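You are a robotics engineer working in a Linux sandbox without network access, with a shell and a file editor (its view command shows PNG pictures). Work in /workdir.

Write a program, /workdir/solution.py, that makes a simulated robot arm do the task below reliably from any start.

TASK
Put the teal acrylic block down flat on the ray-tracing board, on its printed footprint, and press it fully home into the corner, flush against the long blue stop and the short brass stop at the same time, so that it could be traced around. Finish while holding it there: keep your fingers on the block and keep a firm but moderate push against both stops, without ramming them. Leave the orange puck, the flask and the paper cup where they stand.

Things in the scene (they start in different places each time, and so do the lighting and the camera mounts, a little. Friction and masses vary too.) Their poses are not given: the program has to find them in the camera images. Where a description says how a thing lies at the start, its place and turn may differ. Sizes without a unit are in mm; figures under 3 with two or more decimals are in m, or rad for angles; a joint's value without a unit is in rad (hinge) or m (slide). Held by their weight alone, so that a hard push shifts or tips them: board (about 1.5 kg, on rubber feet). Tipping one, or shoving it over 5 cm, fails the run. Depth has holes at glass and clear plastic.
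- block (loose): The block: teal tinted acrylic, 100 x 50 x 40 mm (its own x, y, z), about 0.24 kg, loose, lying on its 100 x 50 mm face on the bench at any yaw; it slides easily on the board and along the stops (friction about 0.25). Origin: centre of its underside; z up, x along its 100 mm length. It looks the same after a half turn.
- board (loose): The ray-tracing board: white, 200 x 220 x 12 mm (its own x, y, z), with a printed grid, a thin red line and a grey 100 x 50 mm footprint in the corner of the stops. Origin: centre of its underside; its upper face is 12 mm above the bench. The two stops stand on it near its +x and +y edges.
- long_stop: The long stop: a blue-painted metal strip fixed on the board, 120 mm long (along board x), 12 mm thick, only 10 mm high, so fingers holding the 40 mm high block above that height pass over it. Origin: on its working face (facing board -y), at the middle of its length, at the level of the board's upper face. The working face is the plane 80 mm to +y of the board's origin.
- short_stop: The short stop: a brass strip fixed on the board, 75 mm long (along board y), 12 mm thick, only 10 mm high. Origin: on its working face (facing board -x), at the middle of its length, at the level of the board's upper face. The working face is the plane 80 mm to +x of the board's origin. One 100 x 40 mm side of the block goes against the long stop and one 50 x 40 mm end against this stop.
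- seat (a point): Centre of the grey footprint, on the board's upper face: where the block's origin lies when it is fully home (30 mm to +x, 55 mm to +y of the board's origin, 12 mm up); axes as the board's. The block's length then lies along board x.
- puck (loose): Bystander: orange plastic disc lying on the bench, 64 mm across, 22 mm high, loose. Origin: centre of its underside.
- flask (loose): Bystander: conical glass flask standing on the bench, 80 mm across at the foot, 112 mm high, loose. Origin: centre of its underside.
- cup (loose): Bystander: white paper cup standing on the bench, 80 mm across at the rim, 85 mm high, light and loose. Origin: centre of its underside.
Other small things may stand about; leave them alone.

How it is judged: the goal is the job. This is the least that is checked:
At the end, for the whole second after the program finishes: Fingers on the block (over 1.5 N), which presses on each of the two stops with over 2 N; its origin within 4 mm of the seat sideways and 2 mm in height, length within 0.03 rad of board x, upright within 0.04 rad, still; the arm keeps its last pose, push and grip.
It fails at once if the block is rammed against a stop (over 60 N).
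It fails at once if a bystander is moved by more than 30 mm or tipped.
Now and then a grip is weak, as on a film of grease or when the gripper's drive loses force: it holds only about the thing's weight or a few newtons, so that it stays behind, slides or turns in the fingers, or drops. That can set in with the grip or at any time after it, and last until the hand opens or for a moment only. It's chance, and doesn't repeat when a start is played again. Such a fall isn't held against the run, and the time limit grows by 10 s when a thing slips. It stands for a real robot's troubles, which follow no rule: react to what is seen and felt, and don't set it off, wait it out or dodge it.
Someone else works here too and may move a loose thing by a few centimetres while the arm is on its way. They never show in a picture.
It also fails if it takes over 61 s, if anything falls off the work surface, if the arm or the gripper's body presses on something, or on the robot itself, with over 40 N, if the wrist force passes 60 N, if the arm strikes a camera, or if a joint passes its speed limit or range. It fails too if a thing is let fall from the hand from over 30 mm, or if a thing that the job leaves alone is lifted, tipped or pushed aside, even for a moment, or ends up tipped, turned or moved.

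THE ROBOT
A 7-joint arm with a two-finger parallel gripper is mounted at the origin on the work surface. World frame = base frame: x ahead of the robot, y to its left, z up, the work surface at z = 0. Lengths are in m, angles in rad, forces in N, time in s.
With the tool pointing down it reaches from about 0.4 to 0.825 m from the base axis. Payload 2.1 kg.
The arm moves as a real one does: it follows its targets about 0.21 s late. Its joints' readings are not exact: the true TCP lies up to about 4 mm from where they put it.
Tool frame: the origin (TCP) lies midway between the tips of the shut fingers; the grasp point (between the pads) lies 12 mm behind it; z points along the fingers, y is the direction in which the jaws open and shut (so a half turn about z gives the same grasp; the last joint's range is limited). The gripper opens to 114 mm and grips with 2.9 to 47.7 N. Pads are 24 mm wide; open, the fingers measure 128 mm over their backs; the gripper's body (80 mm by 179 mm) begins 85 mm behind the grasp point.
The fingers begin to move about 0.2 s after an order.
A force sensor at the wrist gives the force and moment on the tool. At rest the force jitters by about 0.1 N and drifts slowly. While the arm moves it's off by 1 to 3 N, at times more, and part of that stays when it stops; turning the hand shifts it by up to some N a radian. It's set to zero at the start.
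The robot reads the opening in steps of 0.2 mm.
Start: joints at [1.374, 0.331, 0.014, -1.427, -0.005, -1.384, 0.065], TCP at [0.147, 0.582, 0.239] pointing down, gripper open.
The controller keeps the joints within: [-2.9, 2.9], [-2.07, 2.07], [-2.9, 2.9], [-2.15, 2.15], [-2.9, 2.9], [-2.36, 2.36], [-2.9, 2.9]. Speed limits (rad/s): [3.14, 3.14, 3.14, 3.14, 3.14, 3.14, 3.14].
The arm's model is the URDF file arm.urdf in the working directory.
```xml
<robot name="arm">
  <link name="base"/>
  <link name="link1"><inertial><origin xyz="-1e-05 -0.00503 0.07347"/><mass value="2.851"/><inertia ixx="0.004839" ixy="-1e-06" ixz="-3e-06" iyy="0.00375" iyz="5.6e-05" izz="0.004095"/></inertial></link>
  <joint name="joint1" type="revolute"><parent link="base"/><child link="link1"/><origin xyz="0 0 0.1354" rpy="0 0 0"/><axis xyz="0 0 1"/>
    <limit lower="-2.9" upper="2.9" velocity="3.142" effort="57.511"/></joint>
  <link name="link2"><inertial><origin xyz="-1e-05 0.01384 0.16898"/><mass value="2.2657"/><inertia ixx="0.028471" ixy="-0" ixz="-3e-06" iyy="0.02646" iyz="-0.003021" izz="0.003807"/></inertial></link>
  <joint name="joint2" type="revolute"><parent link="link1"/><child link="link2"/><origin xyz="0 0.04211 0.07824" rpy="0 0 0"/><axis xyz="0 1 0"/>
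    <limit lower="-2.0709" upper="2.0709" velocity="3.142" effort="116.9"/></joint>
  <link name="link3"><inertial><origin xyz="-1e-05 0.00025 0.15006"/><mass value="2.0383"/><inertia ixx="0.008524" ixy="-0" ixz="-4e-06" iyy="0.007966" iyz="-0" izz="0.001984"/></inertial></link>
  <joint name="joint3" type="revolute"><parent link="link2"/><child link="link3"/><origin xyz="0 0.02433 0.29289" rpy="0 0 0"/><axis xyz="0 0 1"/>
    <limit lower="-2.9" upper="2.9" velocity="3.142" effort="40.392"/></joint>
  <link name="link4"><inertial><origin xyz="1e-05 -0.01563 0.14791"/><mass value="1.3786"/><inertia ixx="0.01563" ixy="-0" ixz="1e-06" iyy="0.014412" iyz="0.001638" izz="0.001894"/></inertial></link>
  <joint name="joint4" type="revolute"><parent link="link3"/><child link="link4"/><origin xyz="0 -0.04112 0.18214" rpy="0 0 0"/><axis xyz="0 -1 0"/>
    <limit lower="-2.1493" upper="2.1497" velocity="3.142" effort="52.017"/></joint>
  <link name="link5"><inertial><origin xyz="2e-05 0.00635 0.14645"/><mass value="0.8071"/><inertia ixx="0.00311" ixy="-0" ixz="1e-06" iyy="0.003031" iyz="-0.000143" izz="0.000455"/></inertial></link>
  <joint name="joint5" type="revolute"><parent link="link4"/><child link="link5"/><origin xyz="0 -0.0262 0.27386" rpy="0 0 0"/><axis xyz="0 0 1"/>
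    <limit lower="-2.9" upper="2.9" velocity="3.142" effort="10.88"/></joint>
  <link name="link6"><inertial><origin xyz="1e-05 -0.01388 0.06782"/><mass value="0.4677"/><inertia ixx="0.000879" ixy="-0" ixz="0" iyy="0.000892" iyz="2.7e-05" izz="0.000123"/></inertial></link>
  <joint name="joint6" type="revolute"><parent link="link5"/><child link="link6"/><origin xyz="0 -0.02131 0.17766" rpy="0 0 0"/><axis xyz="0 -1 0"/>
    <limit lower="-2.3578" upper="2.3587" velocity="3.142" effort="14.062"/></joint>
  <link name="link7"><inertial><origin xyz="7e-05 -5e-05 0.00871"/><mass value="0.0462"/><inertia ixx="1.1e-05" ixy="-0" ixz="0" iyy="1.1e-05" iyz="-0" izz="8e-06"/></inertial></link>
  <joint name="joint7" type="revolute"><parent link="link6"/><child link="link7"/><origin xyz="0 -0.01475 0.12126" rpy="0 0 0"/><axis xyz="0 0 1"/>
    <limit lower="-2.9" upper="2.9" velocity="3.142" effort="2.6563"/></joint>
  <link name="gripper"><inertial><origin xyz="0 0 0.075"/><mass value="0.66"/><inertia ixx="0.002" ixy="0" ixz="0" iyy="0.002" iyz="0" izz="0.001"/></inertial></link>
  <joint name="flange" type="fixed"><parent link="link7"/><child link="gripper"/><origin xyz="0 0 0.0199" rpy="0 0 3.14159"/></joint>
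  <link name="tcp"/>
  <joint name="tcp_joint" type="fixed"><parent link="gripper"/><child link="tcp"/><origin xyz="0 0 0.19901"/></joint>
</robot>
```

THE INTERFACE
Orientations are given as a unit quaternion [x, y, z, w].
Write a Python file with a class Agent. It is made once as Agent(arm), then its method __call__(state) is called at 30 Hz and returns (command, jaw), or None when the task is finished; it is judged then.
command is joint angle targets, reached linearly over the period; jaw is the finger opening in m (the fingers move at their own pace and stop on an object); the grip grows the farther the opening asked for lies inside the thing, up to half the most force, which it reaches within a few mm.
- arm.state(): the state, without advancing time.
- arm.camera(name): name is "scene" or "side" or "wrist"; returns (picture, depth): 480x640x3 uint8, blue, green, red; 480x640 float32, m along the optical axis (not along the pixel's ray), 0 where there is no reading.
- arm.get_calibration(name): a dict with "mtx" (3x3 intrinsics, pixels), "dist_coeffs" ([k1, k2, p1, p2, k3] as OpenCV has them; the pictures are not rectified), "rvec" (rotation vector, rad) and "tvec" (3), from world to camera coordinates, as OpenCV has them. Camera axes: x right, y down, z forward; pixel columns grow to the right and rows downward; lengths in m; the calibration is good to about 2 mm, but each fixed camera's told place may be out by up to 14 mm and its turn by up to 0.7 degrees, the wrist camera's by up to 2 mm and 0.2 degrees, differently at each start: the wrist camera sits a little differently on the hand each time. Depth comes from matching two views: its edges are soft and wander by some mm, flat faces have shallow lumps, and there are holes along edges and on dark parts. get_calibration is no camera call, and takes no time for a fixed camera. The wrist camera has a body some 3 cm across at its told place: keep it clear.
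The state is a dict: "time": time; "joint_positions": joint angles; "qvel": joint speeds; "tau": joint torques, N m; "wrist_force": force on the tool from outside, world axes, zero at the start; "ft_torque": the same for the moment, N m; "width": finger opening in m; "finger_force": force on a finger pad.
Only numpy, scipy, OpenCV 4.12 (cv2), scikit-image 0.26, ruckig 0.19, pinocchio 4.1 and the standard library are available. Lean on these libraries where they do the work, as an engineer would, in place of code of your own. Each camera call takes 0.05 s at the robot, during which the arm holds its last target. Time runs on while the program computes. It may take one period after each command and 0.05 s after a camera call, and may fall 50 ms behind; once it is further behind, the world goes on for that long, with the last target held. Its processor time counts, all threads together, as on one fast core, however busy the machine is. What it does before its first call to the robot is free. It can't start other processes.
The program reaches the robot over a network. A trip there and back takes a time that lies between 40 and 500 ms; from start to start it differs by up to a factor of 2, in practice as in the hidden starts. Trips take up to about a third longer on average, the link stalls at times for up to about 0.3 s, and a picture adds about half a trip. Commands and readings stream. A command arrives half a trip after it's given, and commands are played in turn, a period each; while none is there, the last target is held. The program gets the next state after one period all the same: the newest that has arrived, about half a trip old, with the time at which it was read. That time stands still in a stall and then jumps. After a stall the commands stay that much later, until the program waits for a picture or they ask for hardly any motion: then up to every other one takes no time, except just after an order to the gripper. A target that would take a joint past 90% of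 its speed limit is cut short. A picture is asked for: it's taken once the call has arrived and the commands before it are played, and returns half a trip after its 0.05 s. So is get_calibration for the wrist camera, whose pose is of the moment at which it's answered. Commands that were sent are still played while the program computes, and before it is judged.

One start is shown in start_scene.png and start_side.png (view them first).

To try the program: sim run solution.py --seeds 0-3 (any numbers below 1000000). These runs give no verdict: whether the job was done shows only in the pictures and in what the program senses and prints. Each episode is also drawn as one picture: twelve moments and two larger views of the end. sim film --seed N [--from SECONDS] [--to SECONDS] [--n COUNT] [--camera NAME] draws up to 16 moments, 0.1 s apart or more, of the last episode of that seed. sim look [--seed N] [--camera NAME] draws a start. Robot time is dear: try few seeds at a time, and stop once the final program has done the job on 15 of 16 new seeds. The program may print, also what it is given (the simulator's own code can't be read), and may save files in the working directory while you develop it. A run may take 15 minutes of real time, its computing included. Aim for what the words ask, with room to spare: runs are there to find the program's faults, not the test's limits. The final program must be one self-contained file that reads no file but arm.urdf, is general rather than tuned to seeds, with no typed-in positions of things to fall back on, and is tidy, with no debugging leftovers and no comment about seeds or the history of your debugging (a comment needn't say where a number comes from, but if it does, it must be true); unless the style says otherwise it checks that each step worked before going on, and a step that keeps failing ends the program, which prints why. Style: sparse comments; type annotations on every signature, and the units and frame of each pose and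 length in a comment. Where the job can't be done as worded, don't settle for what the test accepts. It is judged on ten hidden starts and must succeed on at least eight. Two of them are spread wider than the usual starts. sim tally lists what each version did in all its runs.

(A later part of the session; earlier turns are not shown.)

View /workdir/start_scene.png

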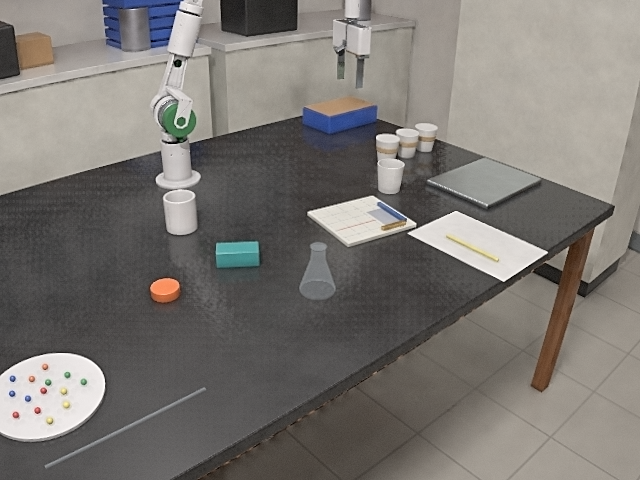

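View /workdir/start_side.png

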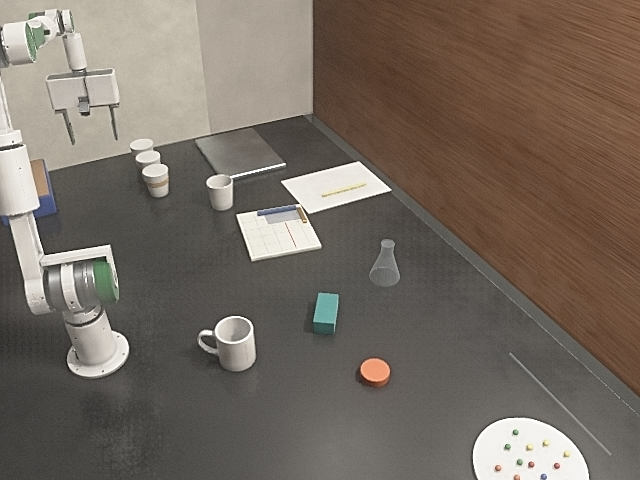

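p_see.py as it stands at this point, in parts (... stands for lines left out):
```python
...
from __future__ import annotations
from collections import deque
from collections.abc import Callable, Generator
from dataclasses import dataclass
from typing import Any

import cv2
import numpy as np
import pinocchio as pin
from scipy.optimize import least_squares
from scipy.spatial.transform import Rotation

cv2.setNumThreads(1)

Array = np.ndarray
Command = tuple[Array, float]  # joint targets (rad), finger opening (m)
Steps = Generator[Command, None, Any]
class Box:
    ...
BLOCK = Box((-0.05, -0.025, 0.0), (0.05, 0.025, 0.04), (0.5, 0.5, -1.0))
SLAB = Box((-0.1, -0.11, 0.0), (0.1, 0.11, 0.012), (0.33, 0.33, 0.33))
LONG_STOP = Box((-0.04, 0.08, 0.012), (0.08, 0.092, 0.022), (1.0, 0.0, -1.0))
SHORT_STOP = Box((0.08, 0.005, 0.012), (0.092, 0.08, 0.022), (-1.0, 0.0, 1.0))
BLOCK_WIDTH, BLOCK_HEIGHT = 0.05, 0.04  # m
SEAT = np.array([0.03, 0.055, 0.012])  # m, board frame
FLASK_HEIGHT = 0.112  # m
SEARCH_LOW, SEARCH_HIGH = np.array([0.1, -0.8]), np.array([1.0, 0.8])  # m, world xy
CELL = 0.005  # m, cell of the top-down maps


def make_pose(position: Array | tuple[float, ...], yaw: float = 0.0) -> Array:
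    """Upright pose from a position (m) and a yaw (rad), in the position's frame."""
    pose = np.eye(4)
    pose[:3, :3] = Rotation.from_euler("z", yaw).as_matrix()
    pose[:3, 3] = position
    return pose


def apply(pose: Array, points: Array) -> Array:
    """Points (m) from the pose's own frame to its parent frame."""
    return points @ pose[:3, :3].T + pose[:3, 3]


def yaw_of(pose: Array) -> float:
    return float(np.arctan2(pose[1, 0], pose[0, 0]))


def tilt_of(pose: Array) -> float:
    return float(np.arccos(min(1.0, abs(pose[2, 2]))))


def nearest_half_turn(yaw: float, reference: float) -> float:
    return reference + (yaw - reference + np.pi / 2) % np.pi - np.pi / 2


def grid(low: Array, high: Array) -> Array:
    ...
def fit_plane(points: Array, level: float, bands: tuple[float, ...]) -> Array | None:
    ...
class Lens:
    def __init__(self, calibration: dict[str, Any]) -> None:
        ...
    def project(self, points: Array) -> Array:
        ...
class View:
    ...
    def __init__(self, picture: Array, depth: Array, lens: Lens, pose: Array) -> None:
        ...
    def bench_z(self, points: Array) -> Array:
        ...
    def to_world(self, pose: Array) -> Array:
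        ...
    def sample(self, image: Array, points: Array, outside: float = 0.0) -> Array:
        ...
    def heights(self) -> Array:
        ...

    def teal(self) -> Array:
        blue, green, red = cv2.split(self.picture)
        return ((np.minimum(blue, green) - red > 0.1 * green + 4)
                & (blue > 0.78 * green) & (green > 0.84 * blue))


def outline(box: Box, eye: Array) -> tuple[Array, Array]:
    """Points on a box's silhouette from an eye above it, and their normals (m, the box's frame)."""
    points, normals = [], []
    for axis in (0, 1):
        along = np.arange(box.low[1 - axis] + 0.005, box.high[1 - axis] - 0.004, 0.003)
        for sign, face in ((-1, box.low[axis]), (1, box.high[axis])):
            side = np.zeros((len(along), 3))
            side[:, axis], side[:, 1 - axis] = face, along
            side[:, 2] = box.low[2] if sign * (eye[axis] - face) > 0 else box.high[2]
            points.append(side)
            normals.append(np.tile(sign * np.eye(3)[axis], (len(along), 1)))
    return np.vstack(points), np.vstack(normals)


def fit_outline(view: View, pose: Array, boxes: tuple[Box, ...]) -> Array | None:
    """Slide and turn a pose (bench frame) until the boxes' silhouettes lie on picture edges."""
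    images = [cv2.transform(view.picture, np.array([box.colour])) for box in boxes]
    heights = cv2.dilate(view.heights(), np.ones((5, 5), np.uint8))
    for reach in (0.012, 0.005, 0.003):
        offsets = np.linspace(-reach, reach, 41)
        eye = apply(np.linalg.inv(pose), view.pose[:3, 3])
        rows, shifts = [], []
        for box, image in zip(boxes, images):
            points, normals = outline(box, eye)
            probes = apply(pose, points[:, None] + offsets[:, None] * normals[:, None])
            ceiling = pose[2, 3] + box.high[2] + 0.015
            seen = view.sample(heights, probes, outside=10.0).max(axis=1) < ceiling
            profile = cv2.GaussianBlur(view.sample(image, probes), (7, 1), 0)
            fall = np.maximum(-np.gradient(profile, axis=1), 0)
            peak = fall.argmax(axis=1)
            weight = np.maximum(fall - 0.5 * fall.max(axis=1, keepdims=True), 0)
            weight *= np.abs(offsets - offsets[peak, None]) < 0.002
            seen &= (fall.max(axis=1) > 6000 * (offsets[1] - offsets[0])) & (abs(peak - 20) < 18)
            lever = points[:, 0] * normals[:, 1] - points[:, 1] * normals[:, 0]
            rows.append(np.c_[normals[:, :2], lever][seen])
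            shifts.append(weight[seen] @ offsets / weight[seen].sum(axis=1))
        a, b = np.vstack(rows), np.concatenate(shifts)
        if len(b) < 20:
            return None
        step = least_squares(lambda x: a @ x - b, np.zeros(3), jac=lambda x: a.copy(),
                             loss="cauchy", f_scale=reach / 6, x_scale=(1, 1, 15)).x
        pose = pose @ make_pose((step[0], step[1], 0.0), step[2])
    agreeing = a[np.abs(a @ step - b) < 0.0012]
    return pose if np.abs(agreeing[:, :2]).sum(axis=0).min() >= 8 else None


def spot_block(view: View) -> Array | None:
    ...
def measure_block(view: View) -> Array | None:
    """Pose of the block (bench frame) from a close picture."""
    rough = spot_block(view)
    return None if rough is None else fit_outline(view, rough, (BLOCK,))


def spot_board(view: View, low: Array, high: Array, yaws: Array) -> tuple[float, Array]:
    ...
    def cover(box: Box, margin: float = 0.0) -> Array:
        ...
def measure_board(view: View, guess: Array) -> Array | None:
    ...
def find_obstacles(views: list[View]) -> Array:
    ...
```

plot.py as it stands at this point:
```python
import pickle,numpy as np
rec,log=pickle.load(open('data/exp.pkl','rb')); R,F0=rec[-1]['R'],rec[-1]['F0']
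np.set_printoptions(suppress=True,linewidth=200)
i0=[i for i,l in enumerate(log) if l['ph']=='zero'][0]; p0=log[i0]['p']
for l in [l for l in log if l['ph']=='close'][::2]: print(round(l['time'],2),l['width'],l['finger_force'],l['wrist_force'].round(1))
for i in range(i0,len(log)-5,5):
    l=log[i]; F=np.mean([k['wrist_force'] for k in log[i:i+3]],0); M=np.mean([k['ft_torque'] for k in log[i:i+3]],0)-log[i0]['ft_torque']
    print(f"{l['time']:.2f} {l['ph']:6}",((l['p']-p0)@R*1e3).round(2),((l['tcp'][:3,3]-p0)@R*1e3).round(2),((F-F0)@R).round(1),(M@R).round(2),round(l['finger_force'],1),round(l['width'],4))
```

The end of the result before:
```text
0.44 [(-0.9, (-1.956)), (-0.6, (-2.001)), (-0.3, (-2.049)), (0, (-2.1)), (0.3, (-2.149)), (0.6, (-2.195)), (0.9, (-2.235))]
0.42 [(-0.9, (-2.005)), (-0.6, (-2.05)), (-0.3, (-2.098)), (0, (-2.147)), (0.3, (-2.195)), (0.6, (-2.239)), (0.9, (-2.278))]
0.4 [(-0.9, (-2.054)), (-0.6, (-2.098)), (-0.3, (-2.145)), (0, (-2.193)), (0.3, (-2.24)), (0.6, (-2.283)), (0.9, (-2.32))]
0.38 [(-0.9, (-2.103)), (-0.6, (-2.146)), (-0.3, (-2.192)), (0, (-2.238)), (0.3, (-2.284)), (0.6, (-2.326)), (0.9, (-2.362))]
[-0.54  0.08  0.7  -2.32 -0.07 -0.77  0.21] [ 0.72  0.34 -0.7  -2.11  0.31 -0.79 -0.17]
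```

```bash
cd /workdir; python3 - <<'E'
s=open('p_see.py').read()
old=s[s.index('def outline('):s.index('def fit_outline(')]
new='''def outline(box: Box, eye: Array) -> tuple[Array, Array]:
    """Points on the upper edges whose side faces the eye can't see, and their outward normals.

    Side faces are shaded or mirror their surroundings. All in m, in the box's frame.
    """
    points, normals = [], []
    for axis in (0, 1):
        along = np.arange(box.low[1 - axis] + 0.005, box.high[1 - axis] - 0.004, 0.003)
        for sign, face in ((-1, box.low[axis]), (1, box.high[axis])):
            if sign * (eye[axis] - face) < 0:
                edge = np.full((len(along), 3), box.high[2])
                edge[:, axis], edge[:, 1 - axis] = face, along
                points.append(edge)
                normals.append(np.tile(sign * np.eye(3)[axis], (len(along), 1)))
    return np.vstack(points), np.vstack(normals)


'''
s=s.replace(old,new)
s=s.replace('''    return None if rough is None else fit_outline(view, rough, (BLOCK,))''','''    fine = None if rough is None else fit_outline(view, rough, (BLOCK,))
    return rough if fine is None else fine''')
s=s.replace("from scipy.optimize","import ruckig\nfrom scipy.optimize").replace("from scipy.spatial.transform","from scipy.spatial import cKDTree\nfrom scipy.spatial.transform")
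s=s.replace('''CELL = 0.005  # m, cell of the top-down maps
''','''CELL = 0.005  # m, cell of the top-down maps

PERIOD = 1 / 30  # s
JAW_OPEN, JAW_SHUT = 0.072, 0.04  # m
GRIP_HEIGHT = 0.018  # m, fingertips over the block's underside: they clear the stops
OVER_BLOCK = 0.075  # m, fingertips over the block's underside before they straddle it
TRAVEL_HEIGHT = 0.18  # m, world z of the fingertips when the empty hand travels
CARRY_HEIGHT = 0.045  # m, least height of the carried block's underside over the bench
FREE_SPOT = np.array([0.005, 0.005, 0.012])  # m, board frame: room for the block, clear of stops
FIRM_GRIP = 12.0  # N on a pad
PUSH = np.array([6.5, 6.5, -3.5])  # N, board frame: on the short stop, the long stop, the board
PUSH_GAIN = np.array([4e-4, 4e-4, 1.8e-4])  # m/s for each N of error, board frame
ATTEMPTS = 5


class Setback(Exception):
    """A step didn't work, but a fresh grip may help."""


class Failure(Exception):
    """The job can't go on."""
''')
open('p_see.py','w').write(s)
E
cat > p_move.py <<'E'


def to_polar(position: Array) -> Array:
    """Radius (m), azimuth (rad) and z (m) of a position (m, world)."""
    return np.array([np.hypot(*position[:2]), np.arctan2(position[1], position[0]), position[2]])


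def arc(start: Array, goal: Array, bulge: float, share: Array) -> Array:
    """Positions on a path round the base, bulging outward at midway (m, world)."""
    polar = to_polar(start) + np.outer(share, to_polar(goal) - to_polar(start))
    radius = polar[:, 0] + bulge * np.sin(np.pi * share)
    return np.c_[radius * np.cos(polar[:, 1]), radius * np.sin(polar[:, 1]), polar[:, 2]]


def plan_carry(start: Array, goal: Array, obstacles: Array) -> tuple[float, float]:
    """Bulge of a low path that passes over few things, and the block's height on it (all m)."""
    options = []
    for bulge in np.arange(-4, 5) * 0.03:
        path = arc(start, goal, bulge, np.linspace(0, 1, 40))
        radius = np.hypot(path[:, 0], path[:, 1])
        if abs(bulge) > 0 and (radius.min() < min(0.42, radius[0], radius[-1]) - 1e-6
                               or radius.max() > 0.78):
            continue
        distance = cKDTree(path[:, :2]).query(obstacles[:, :2])[0]
        under_block = obstacles[distance < 0.085, 2].max(initial=0.0)
        under_body = obstacles[distance < 0.13, 2].max(initial=0.0) - 0.11
        height = max(CARRY_HEIGHT, under_block + 0.025, under_body + 0.025)
        crowding = np.maximum(0.08 - distance, 0.0).max(initial=0.0)
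        options.append((10 * height + 5 * crowding + abs(bulge), bulge, height))
    return min(options)[1:]


class Kinematics:
    def __init__(self) -> None:
        self.model = pin.buildModelFromUrdf("arm.urdf")
        self.data = self.model.createData()
        self.tcp = self.model.getFrameId("tcp")

    def forward(self, joints: Array) -> Array:
        """Pose of the hand in the world: the tool frame, flipped about its x so that z is up."""
        pin.framesForwardKinematics(self.model, self.data, joints)
        return self.data.oMf[self.tcp].homogeneous * (1, -1, -1, 1)

    def inverse(self, position: Array, yaw: float, joints: Array) -> Array:
        """Joints near the given ones for an upright hand at a position (m, world) and yaw (rad)."""
        rotation = make_pose(position, yaw)[:3, :3]
        # Near the base the elbow swings aside, which keeps joint 4 off its limit.
        swing = -np.clip(14 * (0.45 - to_polar(position)[0]), 0.0, 0.9)
        for _ in range(40):
            pose = self.forward(joints)
            error = np.r_[position - pose[:3, 3], pin.log3(rotation @ pose[:3, :3].T),
                          swing - joints[2]]
            if np.abs(error).max() < 1e-6:
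                if np.all(np.abs(joints) < self.model.upperPositionLimit - 0.02):
                    return joints
                break
            jacobian = np.vstack([pin.computeFrameJacobian(
                self.model, self.data, joints, self.tcp, pin.LOCAL_WORLD_ALIGNED), np.eye(7)[2]])
            step = np.linalg.solve(jacobian.T @ jacobian + 1e-7 * np.eye(7), jacobian.T @ error)
            joints = joints + step * 0.3 / max(0.3, np.abs(step).max())
        raise Failure(f"{np.round(position, 3)} m is out of reach")


class Agent:
    def __init__(self, arm: Any) -> None:
        self.arm = arm
        self.kinematics = Kinematics()
        self.state = arm.state()
        self.forces: deque[Array] = deque(maxlen=3)  # N, world
        self.fresh = True  # whether the last state was news
        self.joints = np.array(self.state["joint_positions"], float)
        self.position = self.hand()[:3, 3]  # m, world: target of the TCP
        self.yaw = yaw_of(self.hand())  # rad, world: target of the hand
        self.jaw = JAW_OPEN
        self.lenses = {name: Lens(arm.get_calibration(name)) for name in ("scene", "side", "wrist")}
        self.mount = np.linalg.inv(self.hand()) @ self.lenses["wrist"].pose  # camera, hand frame
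        self.board = np.eye(4)  # world
        self.obstacles = np.empty((0, 3))  # m, bench frame
        self.steps = self.run()

    def __call__(self, state: dict[str, Any]) -> Command | None:
        self.fresh = state["time"] > self.state["time"]
        self.state = state
        self.forces.append(np.array(state["wrist_force"], float))
        return next(self.steps, None)

    # Sensing

    def hand(self) -> Array:
        return self.kinematics.forward(np.array(self.state["joint_positions"], float))

    def force(self) -> Array:
        """Smoothed force on the tool (N, world), sensor bias included."""
        return np.mean(self.forces, axis=0)

    def holding(self) -> bool:
        return self.jaw == JAW_SHUT and abs(self.state["width"] - BLOCK_WIDTH) < 0.005

    def gripping_firmly(self) -> bool:
        return self.holding() and self.state["finger_force"] > FIRM_GRIP

    def look(self, name: str = "wrist") -> View:
        picture, depth = self.arm.camera(name)
        self.state = self.arm.state()
        lens = self.lenses[name]
        return View(picture, depth, lens, self.hand() @ self.mount if name == "wrist" else lens.pose)

    def see_block(self) -> Array | None:
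        """Pose of the block in the world from the wrist camera, facing the way the hand does."""
        view = self.look()
        block = measure_block(view)
        return None if block is None else self.facing_hand(view.to_world(block))

    def see_block_and_board(self) -> Array:
        """Update the board's pose and return the held block's (world), from one picture."""
        for _ in range(3):
            view = self.look()
            block, board = measure_block(view), measure_board(view, self.board)
            if board is not None:
                self.board = view.to_world(board)
            if not self.holding():
                raise Setback("the block is no longer in the hand")
            if block is not None and board is not None:
                return self.facing_hand(view.to_world(block))
        if block is None:
            raise Setback("the block can't be made out in the hand")
        raise Failure("the board isn't under the hand")

    def facing_hand(self, block: Array) -> Array:
        """The block's pose (world), given a half turn if that brings its x closer to the hand's."""
        turn = nearest_half_turn(yaw_of(block), self.yaw) - yaw_of(block)
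        return block @ make_pose((0.0, 0.0, 0.0), turn)

    def on_board(self, position: Array, margin: Array | float = 0.0) -> Array:
        """Whether positions (m, world) lie over the board, grown by a margin (m)."""
        local = apply(np.linalg.inv(self.board), position)
        return np.all(np.abs(local[..., :2]) < np.add(SLAB.high[:2], margin), axis=-1)

    # Motion

    def command(self) -> Command:
        self.joints = self.kinematics.inverse(self.position, self.yaw, self.joints)
        return self.joints, self.jaw

    def wait(self, duration: float, until: Callable[[], bool] = lambda: False) -> Steps:
        end = self.state["time"] + duration
        while self.state["time"] < end and not until():
            yield self.command()

    def settle(self) -> Steps:
        def still() -> bool:
            hand = self.hand()
            return bool(np.linalg.norm(hand[:3, 3] - self.position) < 0.0008
                        and abs(np.sin(yaw_of(hand) - self.yaw)) < 0.004
                        and np.abs(self.state["qvel"]).max() < 0.015)

        yield from self.wait(0.3)
        yield from self.wait(1.0, still)

    def move(self, goal: Array, yaw: float | None = None, bulge: float = 0.0, speed: float = 0.45,
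             brake: Callable[[], bool] = lambda: False, guard: float = 15.0) -> Steps:
        """Take the TCP to a goal (m, world) and yaw (rad), unless told to brake.

        Backs out and raises a Setback if the force changes by more than the guard (N).
        """
        start, start_yaw, bias = self.position, self.yaw, self.force()
        turn = 0.0 if yaw is None else yaw - start_yaw
        shares = np.linspace(0, 1, 21)
        path, joints = arc(start, goal, bulge, shares), [self.joints]
        for position, share in zip(path, shares):
            joints.append(self.kinematics.inverse(position, start_yaw + share * turn, joints[-1]))
        length = 20 * np.linalg.norm(np.diff(path, axis=0), axis=1).max()
        sweep = 20 * np.abs(np.diff(joints[1:], axis=0)).max()
        span = max(length, 0.25 * sweep, 1e-4)

        planner = ruckig.Ruckig(1, PERIOD)
        order, progress = ruckig.InputParameter(1), ruckig.OutputParameter(1)
        order.target_position = [span]
        order.max_velocity, order.max_acceleration, order.max_jerk = [speed], [0.7], [3.0]
        result = ruckig.Result.Working
        while result == ruckig.Result.Working:
            if brake():
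                order.control_interface = ruckig.ControlInterface.Velocity
            result = planner.update(order, progress)
            progress.pass_to_input(order)
            share = progress.new_position[0] / span
            self.position = arc(start, goal, bulge, np.array([share]))[0]
            self.yaw = start_yaw + share * turn
            yield self.command()
            if np.linalg.norm(self.force() - bias) > guard:
                self.position, self.yaw = self.hand()[:3, 3], self.measured_yaw()
                yield from self.move(self.position + (0, 0, 0.015), guard=np.inf)
                raise Setback("the hand met something")
        yield from self.settle()

    def measured_yaw(self) -> float:
        return nearest_half_turn(yaw_of(self.hand()), self.yaw)

    def move_to_height(self, height: float, **options: Any) -> Steps:
        """Move the TCP straight up or down to a world z (m)."""
        yield from self.move(np.r_[self.position[:2], height], **options)

    def move_block(self, block: Array, spot: Array, **options: Any) -> Steps:
        """Take the held block from its pose (world) to a spot (m, board frame), square to it."""
        hand = self.hand()
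        turn = nearest_half_turn(yaw_of(self.board) - yaw_of(block), 0.0)
        goal = apply(make_pose(apply(self.board, spot), turn), hand[:3, 3] - block[:3, 3])
        yield from self.move(goal, self.measured_yaw() + turn, **options)

    # The job

    def run(self) -> Steps:
        try:
            yield from self.approach(self.survey())
            for _ in range(ATTEMPTS):
                try:
                    grasped = yield from self.grasp()
                    yield from self.carry(grasped)
                    yield from self.line_up()
                    yield from self.press_home()
                    return
                except Setback as setback:
                    print(f"{self.state['time']:.1f} s: {setback}")
                yield from self.release()
            raise Failure(f"{ATTEMPTS} attempts came to nothing")
        except (Failure, Setback) as failure:
            print(f"Giving up: {failure}")

    def survey(self) -> Array:
        """Map the board and the obstacles with the fixed cameras; return the block's rough pose."""
        for _ in range(3):
            views = [self.look("scene"), self.look("side")]
            score, board = max((spot_board(view, SEARCH_LOW, SEARCH_HIGH, np.arange(45) * 0.14)
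                                for view in views), key=lambda found: found[0])
            blocks = [block for block in map(spot_block, views) if block is not None]
            if blocks and score > 1.8:
                self.board = board
                obstacles = find_obstacles(views)
                is_board = self.on_board(obstacles, 0.035) & (obstacles[:, 2] < 0.03)
                self.obstacles = obstacles[~is_board]
                return blocks[0]
        raise Failure("the fixed cameras don't show both the block and the board")

    def approach(self, block: Array) -> Steps:
        """Travel high to a block pose (world), the wrist near the middle of its range."""
        if self.position[2] < TRAVEL_HEIGHT - 0.01:
            yield from self.move_to_height(TRAVEL_HEIGHT)
        yaw = nearest_half_turn(yaw_of(block), to_polar(block[:3, 3])[1])
        yield from self.move(np.r_[block[:2, 3], TRAVEL_HEIGHT], yaw)

    def find_block(self) -> Steps:
        """Pose of the block (world), looking from ever farther away until it shows."""
        block = self.see_block()
        if block is None:
            yield from self.move_to_height(TRAVEL_HEIGHT + 0.04)
            block = self.see_block()
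        for name in ("scene", "side"):
            rough = spot_block(self.look(name)) if block is None else None
            if rough is not None:
                yield from self.approach(rough)
                block = self.see_block()
        if block is None:
            raise Failure("the block isn't lying flat anywhere in sight")
        return block

    def grasp(self) -> Steps:
        """Grip the block across its width; return its pose in the world before the grip."""
        for _ in range(8):
            block = yield from self.find_block()
            grip = block[:3, 3] + (0, 0, GRIP_HEIGHT)
            yaw = nearest_half_turn(yaw_of(block), self.yaw)
            along, across, up = np.abs(apply(np.linalg.inv(self.hand()), grip))
            twist = abs(yaw - self.yaw)
            if along < 0.004 and across < 0.002 and up < 0.0025 and twist < 0.03:
                break
            if along < 0.03 and across < 0.006 and twist < 0.1 and up < OVER_BLOCK:
                yield from self.move(grip, yaw, speed=0.08, guard=8.0)
            elif np.hypot(along, across) > 0.08:
                yield from self.approach(block)
            else:
                over = block[2, 3] + OVER_BLOCK
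                if self.position[2] < over - 0.015:
                    yield from self.move_to_height(over)
                yield from self.move(np.r_[block[:2, 3], over], yaw)
        else:
            raise Setback("the hand didn't come to rest astride the block")
        self.jaw = JAW_SHUT
        yield from self.wait(1.3, self.gripping_firmly)
        yield from self.wait(0.15)
        if not self.gripping_firmly():
            raise Setback("the grip didn't take")
        return block

    def carry(self, grasped: Array) -> Steps:
        """Bring the block from where it was grasped (pose, world) to over the board."""
        ends = apply(grasped, np.array([[-0.05, 0.0, 0.0], [0.05, 0.0, 0.0]]))
        if self.on_board(ends, -0.015).all() and abs(grasped[2, 3] - self.board[2, 3] - SEAT[2]) < 0.004:
            yield from self.move_to_height(self.position[2] + 0.016)
            return
        in_hand = np.linalg.inv(self.hand()) @ grasped
        goal = apply(self.board, FREE_SPOT)
        bulge, height = plan_carry(self.position, goal, self.obstacles)
        goal[2] = max(height + GRIP_HEIGHT, self.position[2] + 0.03)
        yield from self.move_to_height(goal[2], speed=0.2)
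        block = self.see_block() if self.holding() else None
        if block is None:
            raise Setback("the block stayed behind")
        lifted = np.linalg.inv(self.hand()) @ block
        if abs(lifted[2, 3] - in_hand[2, 3]) > 0.005 or abs(lifted[2, 0] - in_hand[2, 0]) > 0.08:
            raise Setback("the block slipped on the way up")
        yaw = nearest_half_turn(yaw_of(self.board), to_polar(goal)[1])
        yield from self.move(goal, yaw, bulge, speed=0.35, brake=lambda: not self.holding())
        if not self.holding():
            raise Setback("the block fell on the way")

    def line_up(self) -> Steps:
        """Bring the block to just over the board, square to the stops and a little short of them."""
        over_seat = SEAT + (-0.004, -0.004, 0.016)
        for _ in range(4):
            block = self.see_block_and_board()
            in_hand = np.linalg.inv(self.hand()) @ block
            slid = abs(in_hand[2, 3] + GRIP_HEIGHT) > 0.004 or abs(in_hand[0, 3]) > 0.008
            if slid or tilt_of(block) > 0.02 or not self.gripping_firmly():
                level = apply(np.linalg.inv(self.board), block[:3, 3])[2]
                yield from self.move_block(block, np.r_[FREE_SPOT[:2], level])
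                raise Setback("the block sits badly in the hand")
            error = apply(np.linalg.inv(self.board), block[:3, 3]) - over_seat
            twist = nearest_half_turn(yaw_of(block) - yaw_of(self.board), 0.0)
            if np.abs(error).max() < 0.005 and abs(twist) < 0.03:
                yield from self.move_block(block, SEAT + (-0.004, -0.004, 0.002), speed=0.03,
                                           guard=6.0)
                return
            yield from self.move_block(block, over_seat, speed=0.2, guard=8.0)
        raise Setback("the block didn't come to rest over its seat")

    def seat_error(self) -> tuple[Array, float, float]:
        """The block's offset from the seat (m, board frame), its twist and its tilt (rad)."""
        block = self.see_block_and_board()
        local = np.linalg.inv(self.board) @ block
        return local[:3, 3] - SEAT, nearest_half_turn(yaw_of(local), 0.0), tilt_of(local)

    def press_home(self) -> Steps:
        """Set the block down, slide it into the corner under force control, and check the result."""
        offset = self.seat_error()[0]
        if offset[2] < 0.0003:
            yield from self.move_to_height(self.position[2] + 0.003 - offset[2])
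            offset = self.seat_error()[0]
        axes = self.board[:3, :3]
        home = self.hand()[:3, 3] - axes @ offset
        readings = []
        for _ in range(8):
            yield self.command()
            readings.append(self.forces[-1])
        bias = np.mean(readings, axis=0)

        try:
            yield from self.regulate(PUSH * (0, 0, 1), (np.inf, np.inf, 2.5), 1, bias, home)
            for _ in range(3):
                yield from self.regulate(PUSH, (0.6, 0.6, 1.5), 10, bias, home)
                yield from self.wait(0.5)
                offset, twist, tilt = self.seat_error()
                if np.abs(offset).max() > 0.0018 or abs(twist) > 0.02 or tilt > 0.025:
                    raise Setback("the block isn't flush in the corner")
                yield from self.wait(0.3)
                push = (bias - self.force()) @ axes
                if np.all(np.abs(push - PUSH) < (1.2, 1.2, 2.5)) and self.gripping_firmly():
                    print(f"{self.state['time']:.1f} s: seated; push {np.round(push, 1)} N, offset "
                          f"{np.round(1000 * offset, 1)} mm, twist {twist:.3f}, tilt {tilt:.3f} rad")
                    return
            raise Setback("the push doesn't hold")
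        except Setback:
            relaxed = self.hand()[:3, 3] - axes @ (0.004, 0.004, -0.001)
            yield from self.move(relaxed, guard=np.inf)
            raise

    def regulate(self, wanted: Array, band: tuple[float, float, float], periods: int,
                 bias: Array, home: Array) -> Steps:
        """Creep until the push (N, board frame) has kept within a band (N) for some periods.

        The bias (N, world) is the force reading with the block in the air, and home (m, world) is
        where the TCP should be once the block is seated.
        """
        axes, steady, deadline = self.board[:3, :3], 0, self.state["time"] + 12.0
        while steady < periods:
            if not self.gripping_firmly():
                raise Setback("the grip gave way")
            if np.any((self.hand()[:3, 3] - home) @ axes * np.sign(PUSH) > 0.003):
                raise Setback("the hand went past the seat: the block or the board is sliding")
            if self.state["time"] > deadline or np.linalg.norm(self.position - home) > 0.02:
                raise Setback("the push didn't build up")
            if self.fresh:
                error = wanted - (bias - self.force()) @ axes
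                steady = steady + 1 if np.all(np.abs(error) < band) else 0
                velocity = np.where(np.isfinite(band), PUSH_GAIN * error, 0.0)
                if not wanted[:2].any():
                    velocity *= 2.5
                self.position = self.position + axes @ np.clip(velocity, -0.003, 0.003) * PERIOD
            yield self.command()

    def release(self) -> Steps:
        """Lower whatever is still held onto what lies below, then open the hand."""
        if self.holding():
            floor = self.board[2, 3] + (SEAT[2] if self.on_board(self.position) else 0.0)
            block = self.see_block()
            if block is not None:
                gap = block[2, 3] - np.abs(block[2, :2]) @ BLOCK.high[:2] - floor
                if gap > 0.008:
                    yield from self.move_to_height(self.position[2] - gap + 0.006, speed=0.06,
                                                   guard=np.inf)
            bias = self.force()
            while self.position[2] > floor + GRIP_HEIGHT and self.force()[2] - bias[2] < 2.0:
                self.position = self.position - (0, 0, 0.005 * PERIOD)
                yield self.command()
        self.jaw = JAW_OPEN
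        yield from self.wait(1.2, lambda: self.state["width"] > JAW_OPEN - 0.002)
        yield from self.wait(0.2)
E
cat > p_dev.py <<'E'


import pickle, os
_A=Agent
class Agent(_A):
    def __init__(s,arm):
        s.rec=[]; s.log=[]; s.C={n:arm.get_calibration(n) for n in ('scene','side','wrist')}; super().__init__(arm)
    def look(s,name='wrist'):
        v=super().look(name); s.rec.append(dict(n=name,im=v.picture.astype('u1'),dp=v.depth,c=s.C[name],pose=v.pose,hand=s.hand(),t=s.state['time'],board=s.board)); return v
    def __call__(s,st):
        try: c=super().__call__(st)
        except Exception:
            import traceback; traceback.print_exc(); c=None
        g=s.steps; ph=[]
        while g is not None and g.gi_frame is not None: ph.append(g.gi_code.co_name); g=g.gi_yieldfrom
        s.log.append(dict(st,p=s.position.copy(),hand=s.hand(),ph='/'.join(ph[1:]),board=s.board))
        if c is None:
            for i in range(0): pass
            fn=f'data/run_{len(os.listdir("data")):03d}.pkl'; print(fn); pickle.dump((s.rec,s.log),open(fn,'wb'))
        return c
E
cat > mk.sh <<'E'
cat p_see.py p_move.py > solution.py; cat solution.py p_dev.py > dev.py
E
cat > plot.py <<'E'
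import pickle,numpy as np,sys
rec,log=pickle.load(open(sys.argv[1],'rb')); np.set_printoptions(suppress=True,linewidth=200)
last=None; F0=None
for i,l in enumerate(log):
    if l['ph']=='press_home' : F0=l['wrist_force']; p0=l['p']; R=l['board'][:3,:3]
    if l['ph']!=last and 'settle' not in l['ph']: print(f"{l['time']:.2f}",l['ph'],(l['p']*1e3).round(0),l['width'],round(l['finger_force'],1))
    elif l['ph'].startswith('press_home/') and F0 is not None and i%8==0 and len(sys.argv)>2:
        print(f"   {l['time']:.2f}",((l['p']-p0)@R*1e3).round(1),((l['hand'][:3,3]-p0)@R*1e3).round(1),((F0-l['wrist_force'])@R).round(1))
    last=l['ph']
E
sh mk.sh; sim run dev.py --seeds 2-3; for f in data/run_*; do python3 plot.py $f 1; done
```

```text
seed 2: ran (31.98 s, 1.09 s of it while the program computed)
  peaks (forces smoothed over 0.04 s; joint_speed as a share of its limit): {'wrist_N': 8.38, 'joint_speed': 0.29}; upsets: ['block was moved 19 mm at 4.0 s']
  printed:
    9.6 s: the block stayed behind
    Giving up: the board isn't under the hand
    data/run_003.pkl
seed 3: stopped at 81.00 s: out of time (81.0 s, 1.54 s of it while the program computed)
  peaks (forces smoothed over 0.04 s; joint_speed as a share of its limit): {'wrist_N': 8.37, 'joint_speed': 0.31}; upsets: ['block was moved 25 mm at 3.8 s']
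  printed:
    23.9 s: the hand went past the seat: the block or the board is sliding
    39.9 s: the hand went past the seat: the block or the board is sliding
    56.5 s: the hand went past the seat: the block or the board is sliding
    65.8 s: the hand went past the seat: the block or the board is sliding
seed 2 drawn, picture: /workdir/pics/film_19_2.png
seed 3 drawn, picture: /workdir/pics/film_19_3.png
2 run
0.13 approach/move [144. 583. 238.] 0.113471 0.0
4.61 grasp/move [ 583. -275.  180.] 0.071997 0.0
6.19 grasp/move [ 598. -299.   71.] 0.071997 0.0
7.67 grasp/wait [ 598. -298.   14.] 0.071997 0.0
8.43 carry/move_to_height/move [ 598. -298.   14.] 0.049862 23.8
9.62 release/wait [ 598. -298.   69.] 0.040076 0.0
10.36 grasp/move [ 598. -298.   69.] 0.071997 0.0
11.84 grasp/wait [ 594. -297.   14.] 0.071997 0.0
12.59 carry/move_to_height/move [ 594. -297.   14.] 0.049862 23.8
13.79 carry/move [ 594. -297.   69.] 0.049862 23.8
17.31 line_up/move_block/move [427. 118.  69.] 0.049862 23.8
19.18 line_up/move_block/move [464. 138.  42.] 0.049862 23.8
20.38 press_home [464. 138.  29.] 0.049862 23.8
20.83 press_home/regulate [464. 138.  29.] 0.049862 23.8
   20.87 [ 0.   0.  -0.1] [-0.1  0.1  0. ] [-0.   0.1  0.1]
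   21.13 [ 0.   0.  -0.5] [-0.1  0.2 -0.1] [ 0.1 -0.1  0.1]
   21.40 [ 0.   0.  -0.9] [-0.1  0.2 -0.5] [ 0.  -0.2  0.2]
   21.67 [ 0.   0.  -1.3] [-0.1  0.2 -0.9] [ 0.2 -0.1 -0.3]
   21.93 [ 0.   0.  -1.7] [-0.1  0.1 -1.3] [-0.2  0.1 -0. ]
   22.20 [ 0.   0.  -2.1] [ 0.  -0.  -1.7] [ 0.  -0.  -0.2]
   22.47 [ 0.3  0.3 -2.4] [-0.  -0.  -1.8] [-0.  -0.  -1.6]
   22.73 [ 0.9  0.9 -2.4] [-0.1  0.  -2. ] [ 1.3  0.4 -6.4]
   23.00 [ 1.4  1.5 -2.1] [-0.1  0.  -2.1] [  2.5   0.7 -10.8]
   23.27 [ 1.9  2.1 -1.8] [ 0.4  0.3 -2.1] [ 2.1  0.9 -9.8]
   23.53 [ 2.3  2.7 -1.5] [ 0.9  0.6 -2.1] [ 1.8  1.1 -8.6]
   23.80 [ 2.8  3.3 -1.3] [ 1.3  1.  -2. ] [ 1.6  1.1 -7.8]
   24.07 [ 3.4  3.9 -1.1] [ 2.5  2.1 -1.9] [ 0.9  0.6 -4.4]
   24.33 [ 4.   4.5 -1.1] [ 3.4  2.8 -1.8] [ 0.4  0.3 -2.2]
   24.60 [ 4.7  5.2 -1.2] [ 3.8  3.7 -1.7] [-0.1  0.1 -0.2]
   24.87 [ 5.4  5.8 -1.4] [ 4.4  3.8 -1.5] [ 0.2  1.7 -0.3]
   25.13 [ 6.   6.3 -1.5] [ 4.8  3.9 -1.7] [ 1.1  2.6 -0.8]
   25.40 [ 6.5  6.6 -1.6] [ 4.9  4.  -1.7] [ 3.7  4.1 -2.9]
   25.67 [ 6.7  6.8 -1.6] [ 4.9  4.  -1.7] [ 5.1  4.9 -5. ]
   25.93 [ 6.8  6.9 -1.5] [ 4.9  4.  -1.7] [ 5.4  5.2 -5.2]
   26.20 [ 6.9  7.1 -1.4] [ 4.9  4.  -1.7] [ 5.5  5.3 -5.2]
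   26.47 [ 7.   7.2 -1.3] [ 4.9  4.  -1.7] [ 5.7  5.3 -5.1]
   26.73 [ 7.1  7.3 -1.3] [ 4.9  4.  -1.7] [ 5.7  5.6 -4.9]
   27.00 [ 7.2  7.4 -1.2] [ 4.9  4.  -1.7] [ 5.9  5.7 -4.6]
   27.27 [ 7.2  7.4 -1.1] [ 4.9  4.  -1.7] [ 5.9  5.7 -4.6]
   27.53 [ 7.3  7.5 -1.1] [ 4.9  4.  -1.7] [ 5.9  5.9 -4.4]
   27.80 [ 7.4  7.6 -1. ] [ 4.9  4.  -1.7] [ 5.9  5.7 -4.4]
   28.07 [ 7.4  7.6 -1. ] [ 4.9  4.1 -1.7] [ 6.   5.8 -4.4]
   28.33 [ 7.5  7.7 -0.9] [ 4.9  4.1 -1.7] [ 6.1  5.8 -4.3]
   28.60 [ 7.5  7.8 -0.9] [ 4.9  4.1 -1.6] [ 6.   5.8 -4.3]
   28.87 [ 7.6  7.8 -0.8] [ 4.9  4.1 -1.6] [ 5.8  5.7 -4.3]
   29.13 [ 7.7  7.9 -0.8] [ 4.9  4.1 -1.6] [ 6.   5.9 -4.4]
   29.40 [ 7.7  7.9 -0.8] [ 4.9  4.1 -1.6] [ 6.1  5.8 -4.2]
29.53 press_home/wait [474. 143.  28.] 0.049862 23.9
   29.67 [ 7.7  8.  -0.7] [ 4.9  4.1 -1.6] [ 6.   5.9 -4.1]
   29.93 [ 7.7  8.  -0.7] [ 4.9  4.1 -1.6] [ 6.2  5.9 -4. ]
30.03  [474. 143.  28.] 0.049862 23.8
```

View /workdir/pics/film_19_3.png

```bash
cd /workdir; sim film --seed 3 --from 16 --to 25 --n 12 --camera wrist; cat > t7.py <<'E'
from solution import *
import pickle,sys
rec,log=pickle.load(open(sys.argv[1],'rb'))
def f(p): return None if p is None else ((p[:3,3]*1e3).round(1),round(yaw_of(p),4),round(tilt_of(p),3))
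L=None
for r in rec:
    if r['n']!='wrist': continue
    L=L or Lens(r['c']); v=View(r['im'],r['dp'],L,r['pose']); g=r['board']
    s,ro=spot_board(v,g[:2,3]-.27,g[:2,3]+.27,yaw_of(g)+np.linspace(-.5,.5,17)); b=measure_block(v)
    print(round(r['t'],1),v.bench.round(4),'blk',f(None if b is None else np.linalg.inv(r['hand'])@v.to_world(b)),round(s,2),f(ro),f(measure_board(v,g)))
cv2.imwrite('m.png',np.hstack([r['im'] for r in rec[-4::3]]))
E
python3 t7.py data/run_003.pkl | sed 's/array//g'
```

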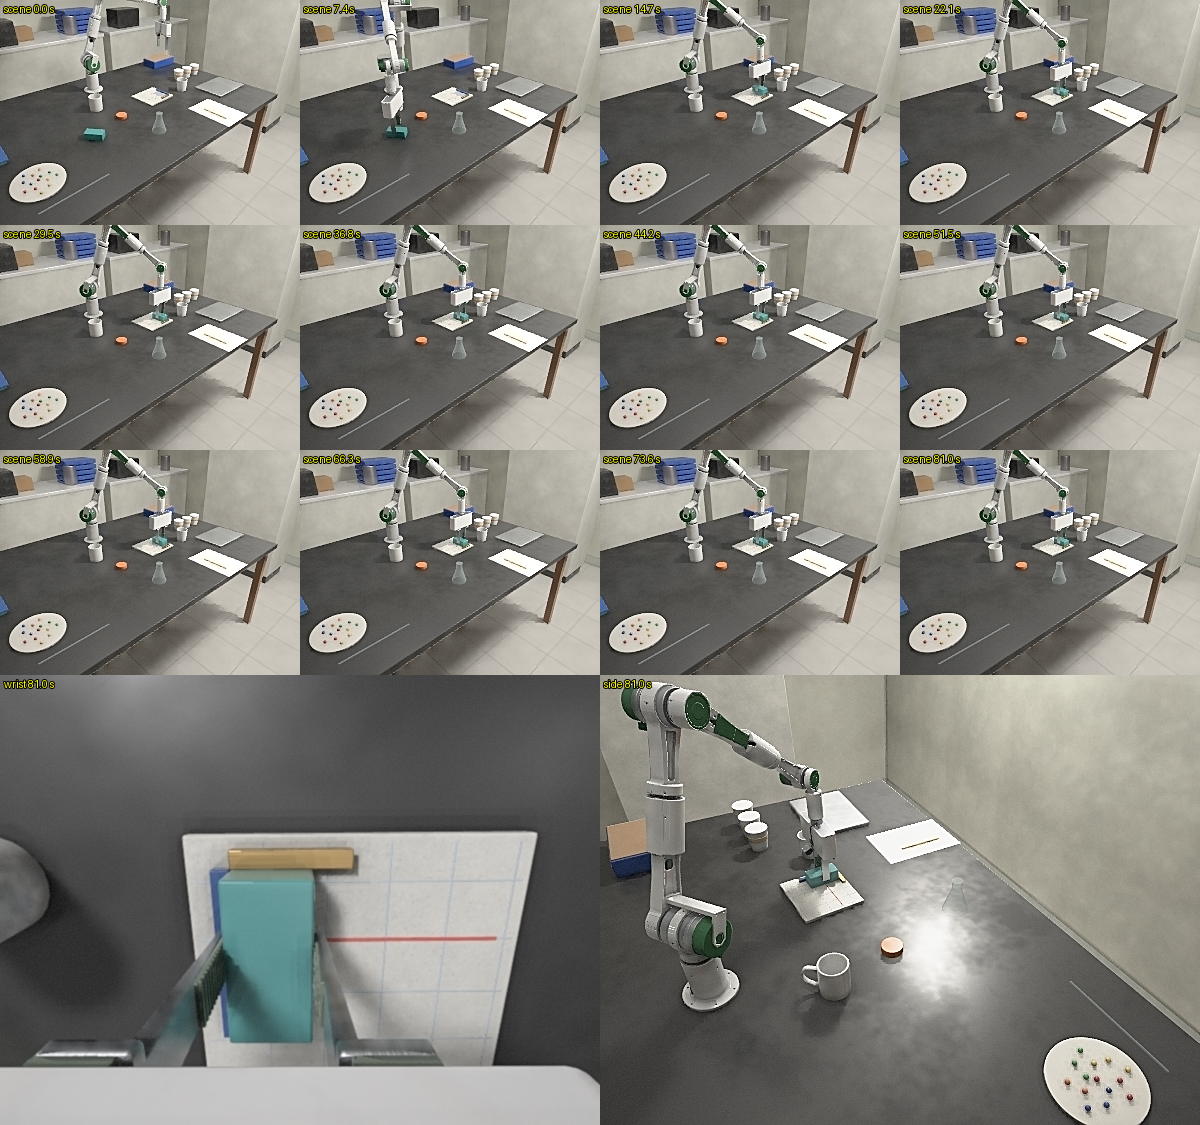

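```text
picture: /workdir/pics/part_1_3.png
4.7 [-0.0065 -0.004  -0.0014] blk (([  15.6,  -23.5, -184.2]), 3.1347, 0.002) 0.48 (([435.,  95.,   0.]), -0.3407, 0.0) None
6.3 [-0.007  -0.0037 -0.0009] blk (([  0.4,   0.9, -75.2]), -3.141, 0.002) 0.2 (([520.,  15.,   0.]), -0.4032, 0.0) None
7.8 [-0.0066 -0.0037 -0.001 ] blk (([  0.4,   0.2, -18.1]), -3.1407, 0.001) 0.06 (([520.,  15.,   0.]), -0.4657, 0.0) None
10.5 [-0.0068 -0.0039 -0.0009] blk (([ -4.7,   0.3, -72.6]), 3.1397, 0.002) 0.19 (([520.,  15.,   0.]), -0.4032, 0.0) None
12.0 [-0.0069 -0.0037 -0.0008] blk (([  0.4,   0.3, -18.2]), -3.14, 0.001) 0.06 (([520.,  15.,   0.]), -0.4032, 0.0) None
13.9 [-0.0068 -0.004  -0.0008] blk (([  0.5,  -0.6, -17.9]), -3.1368, 0.0) 0.17 (([520.,  15.,   0.]), -0.4032, 0.0) None
17.4 [-0.0053 -0.0079 -0.0002] blk (([  0.3,  -0.8, -17.6]), -3.1359, 0.006) 2.6 (([425., 100.,   0.]), -0.3407, 0.0) (([423.5,  97.2,   0. ]), -0.3284, 0.0)
19.3 [-0.0046 -0.0075 -0.    ] blk (([  0.7,  -0.2, -17.7]), -3.1252, 0.006) 1.88 (([428.5,  97.2,   0. ]), -0.2659, 0.0) (([424. ,  97.4,   0. ]), -0.3288, 0.0)
20.5 [-0.0041 -0.0072 -0.0003] blk (([  0.7,  -0.9, -17.7]), -3.1292, 0.006) 2.0 (([429. ,  97.4,   0. ]), -0.2663, 0.0) (([424.1,  97.5,   0. ]), -0.329, 0.0)
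30.2 [-0.0045 -0.0075  0.0001] blk (([  0.7,   0.3, -17.7]), 3.1359, 0.003) 1.9 (([429.1,  97.5,   0. ]), -0.2665, 0.0) None
30.4 [-0.0046 -0.0076  0.0001] blk (([  0.7,   0.3, -17.7]), 3.1356, 0.003) 1.9 (([429.1,  97.5,   0. ]), -0.2665, 0.0) None
30.5 [-0.0046 -0.0075  0.0001] blk (([  0.7,   0.3, -17.7]), 3.136, 0.004) 1.9 (([429.1,  97.5,   0. ]), -0.2665, 0.0) None
```

View /workdir/pics/part_1_3.png

View /workdir/m.png

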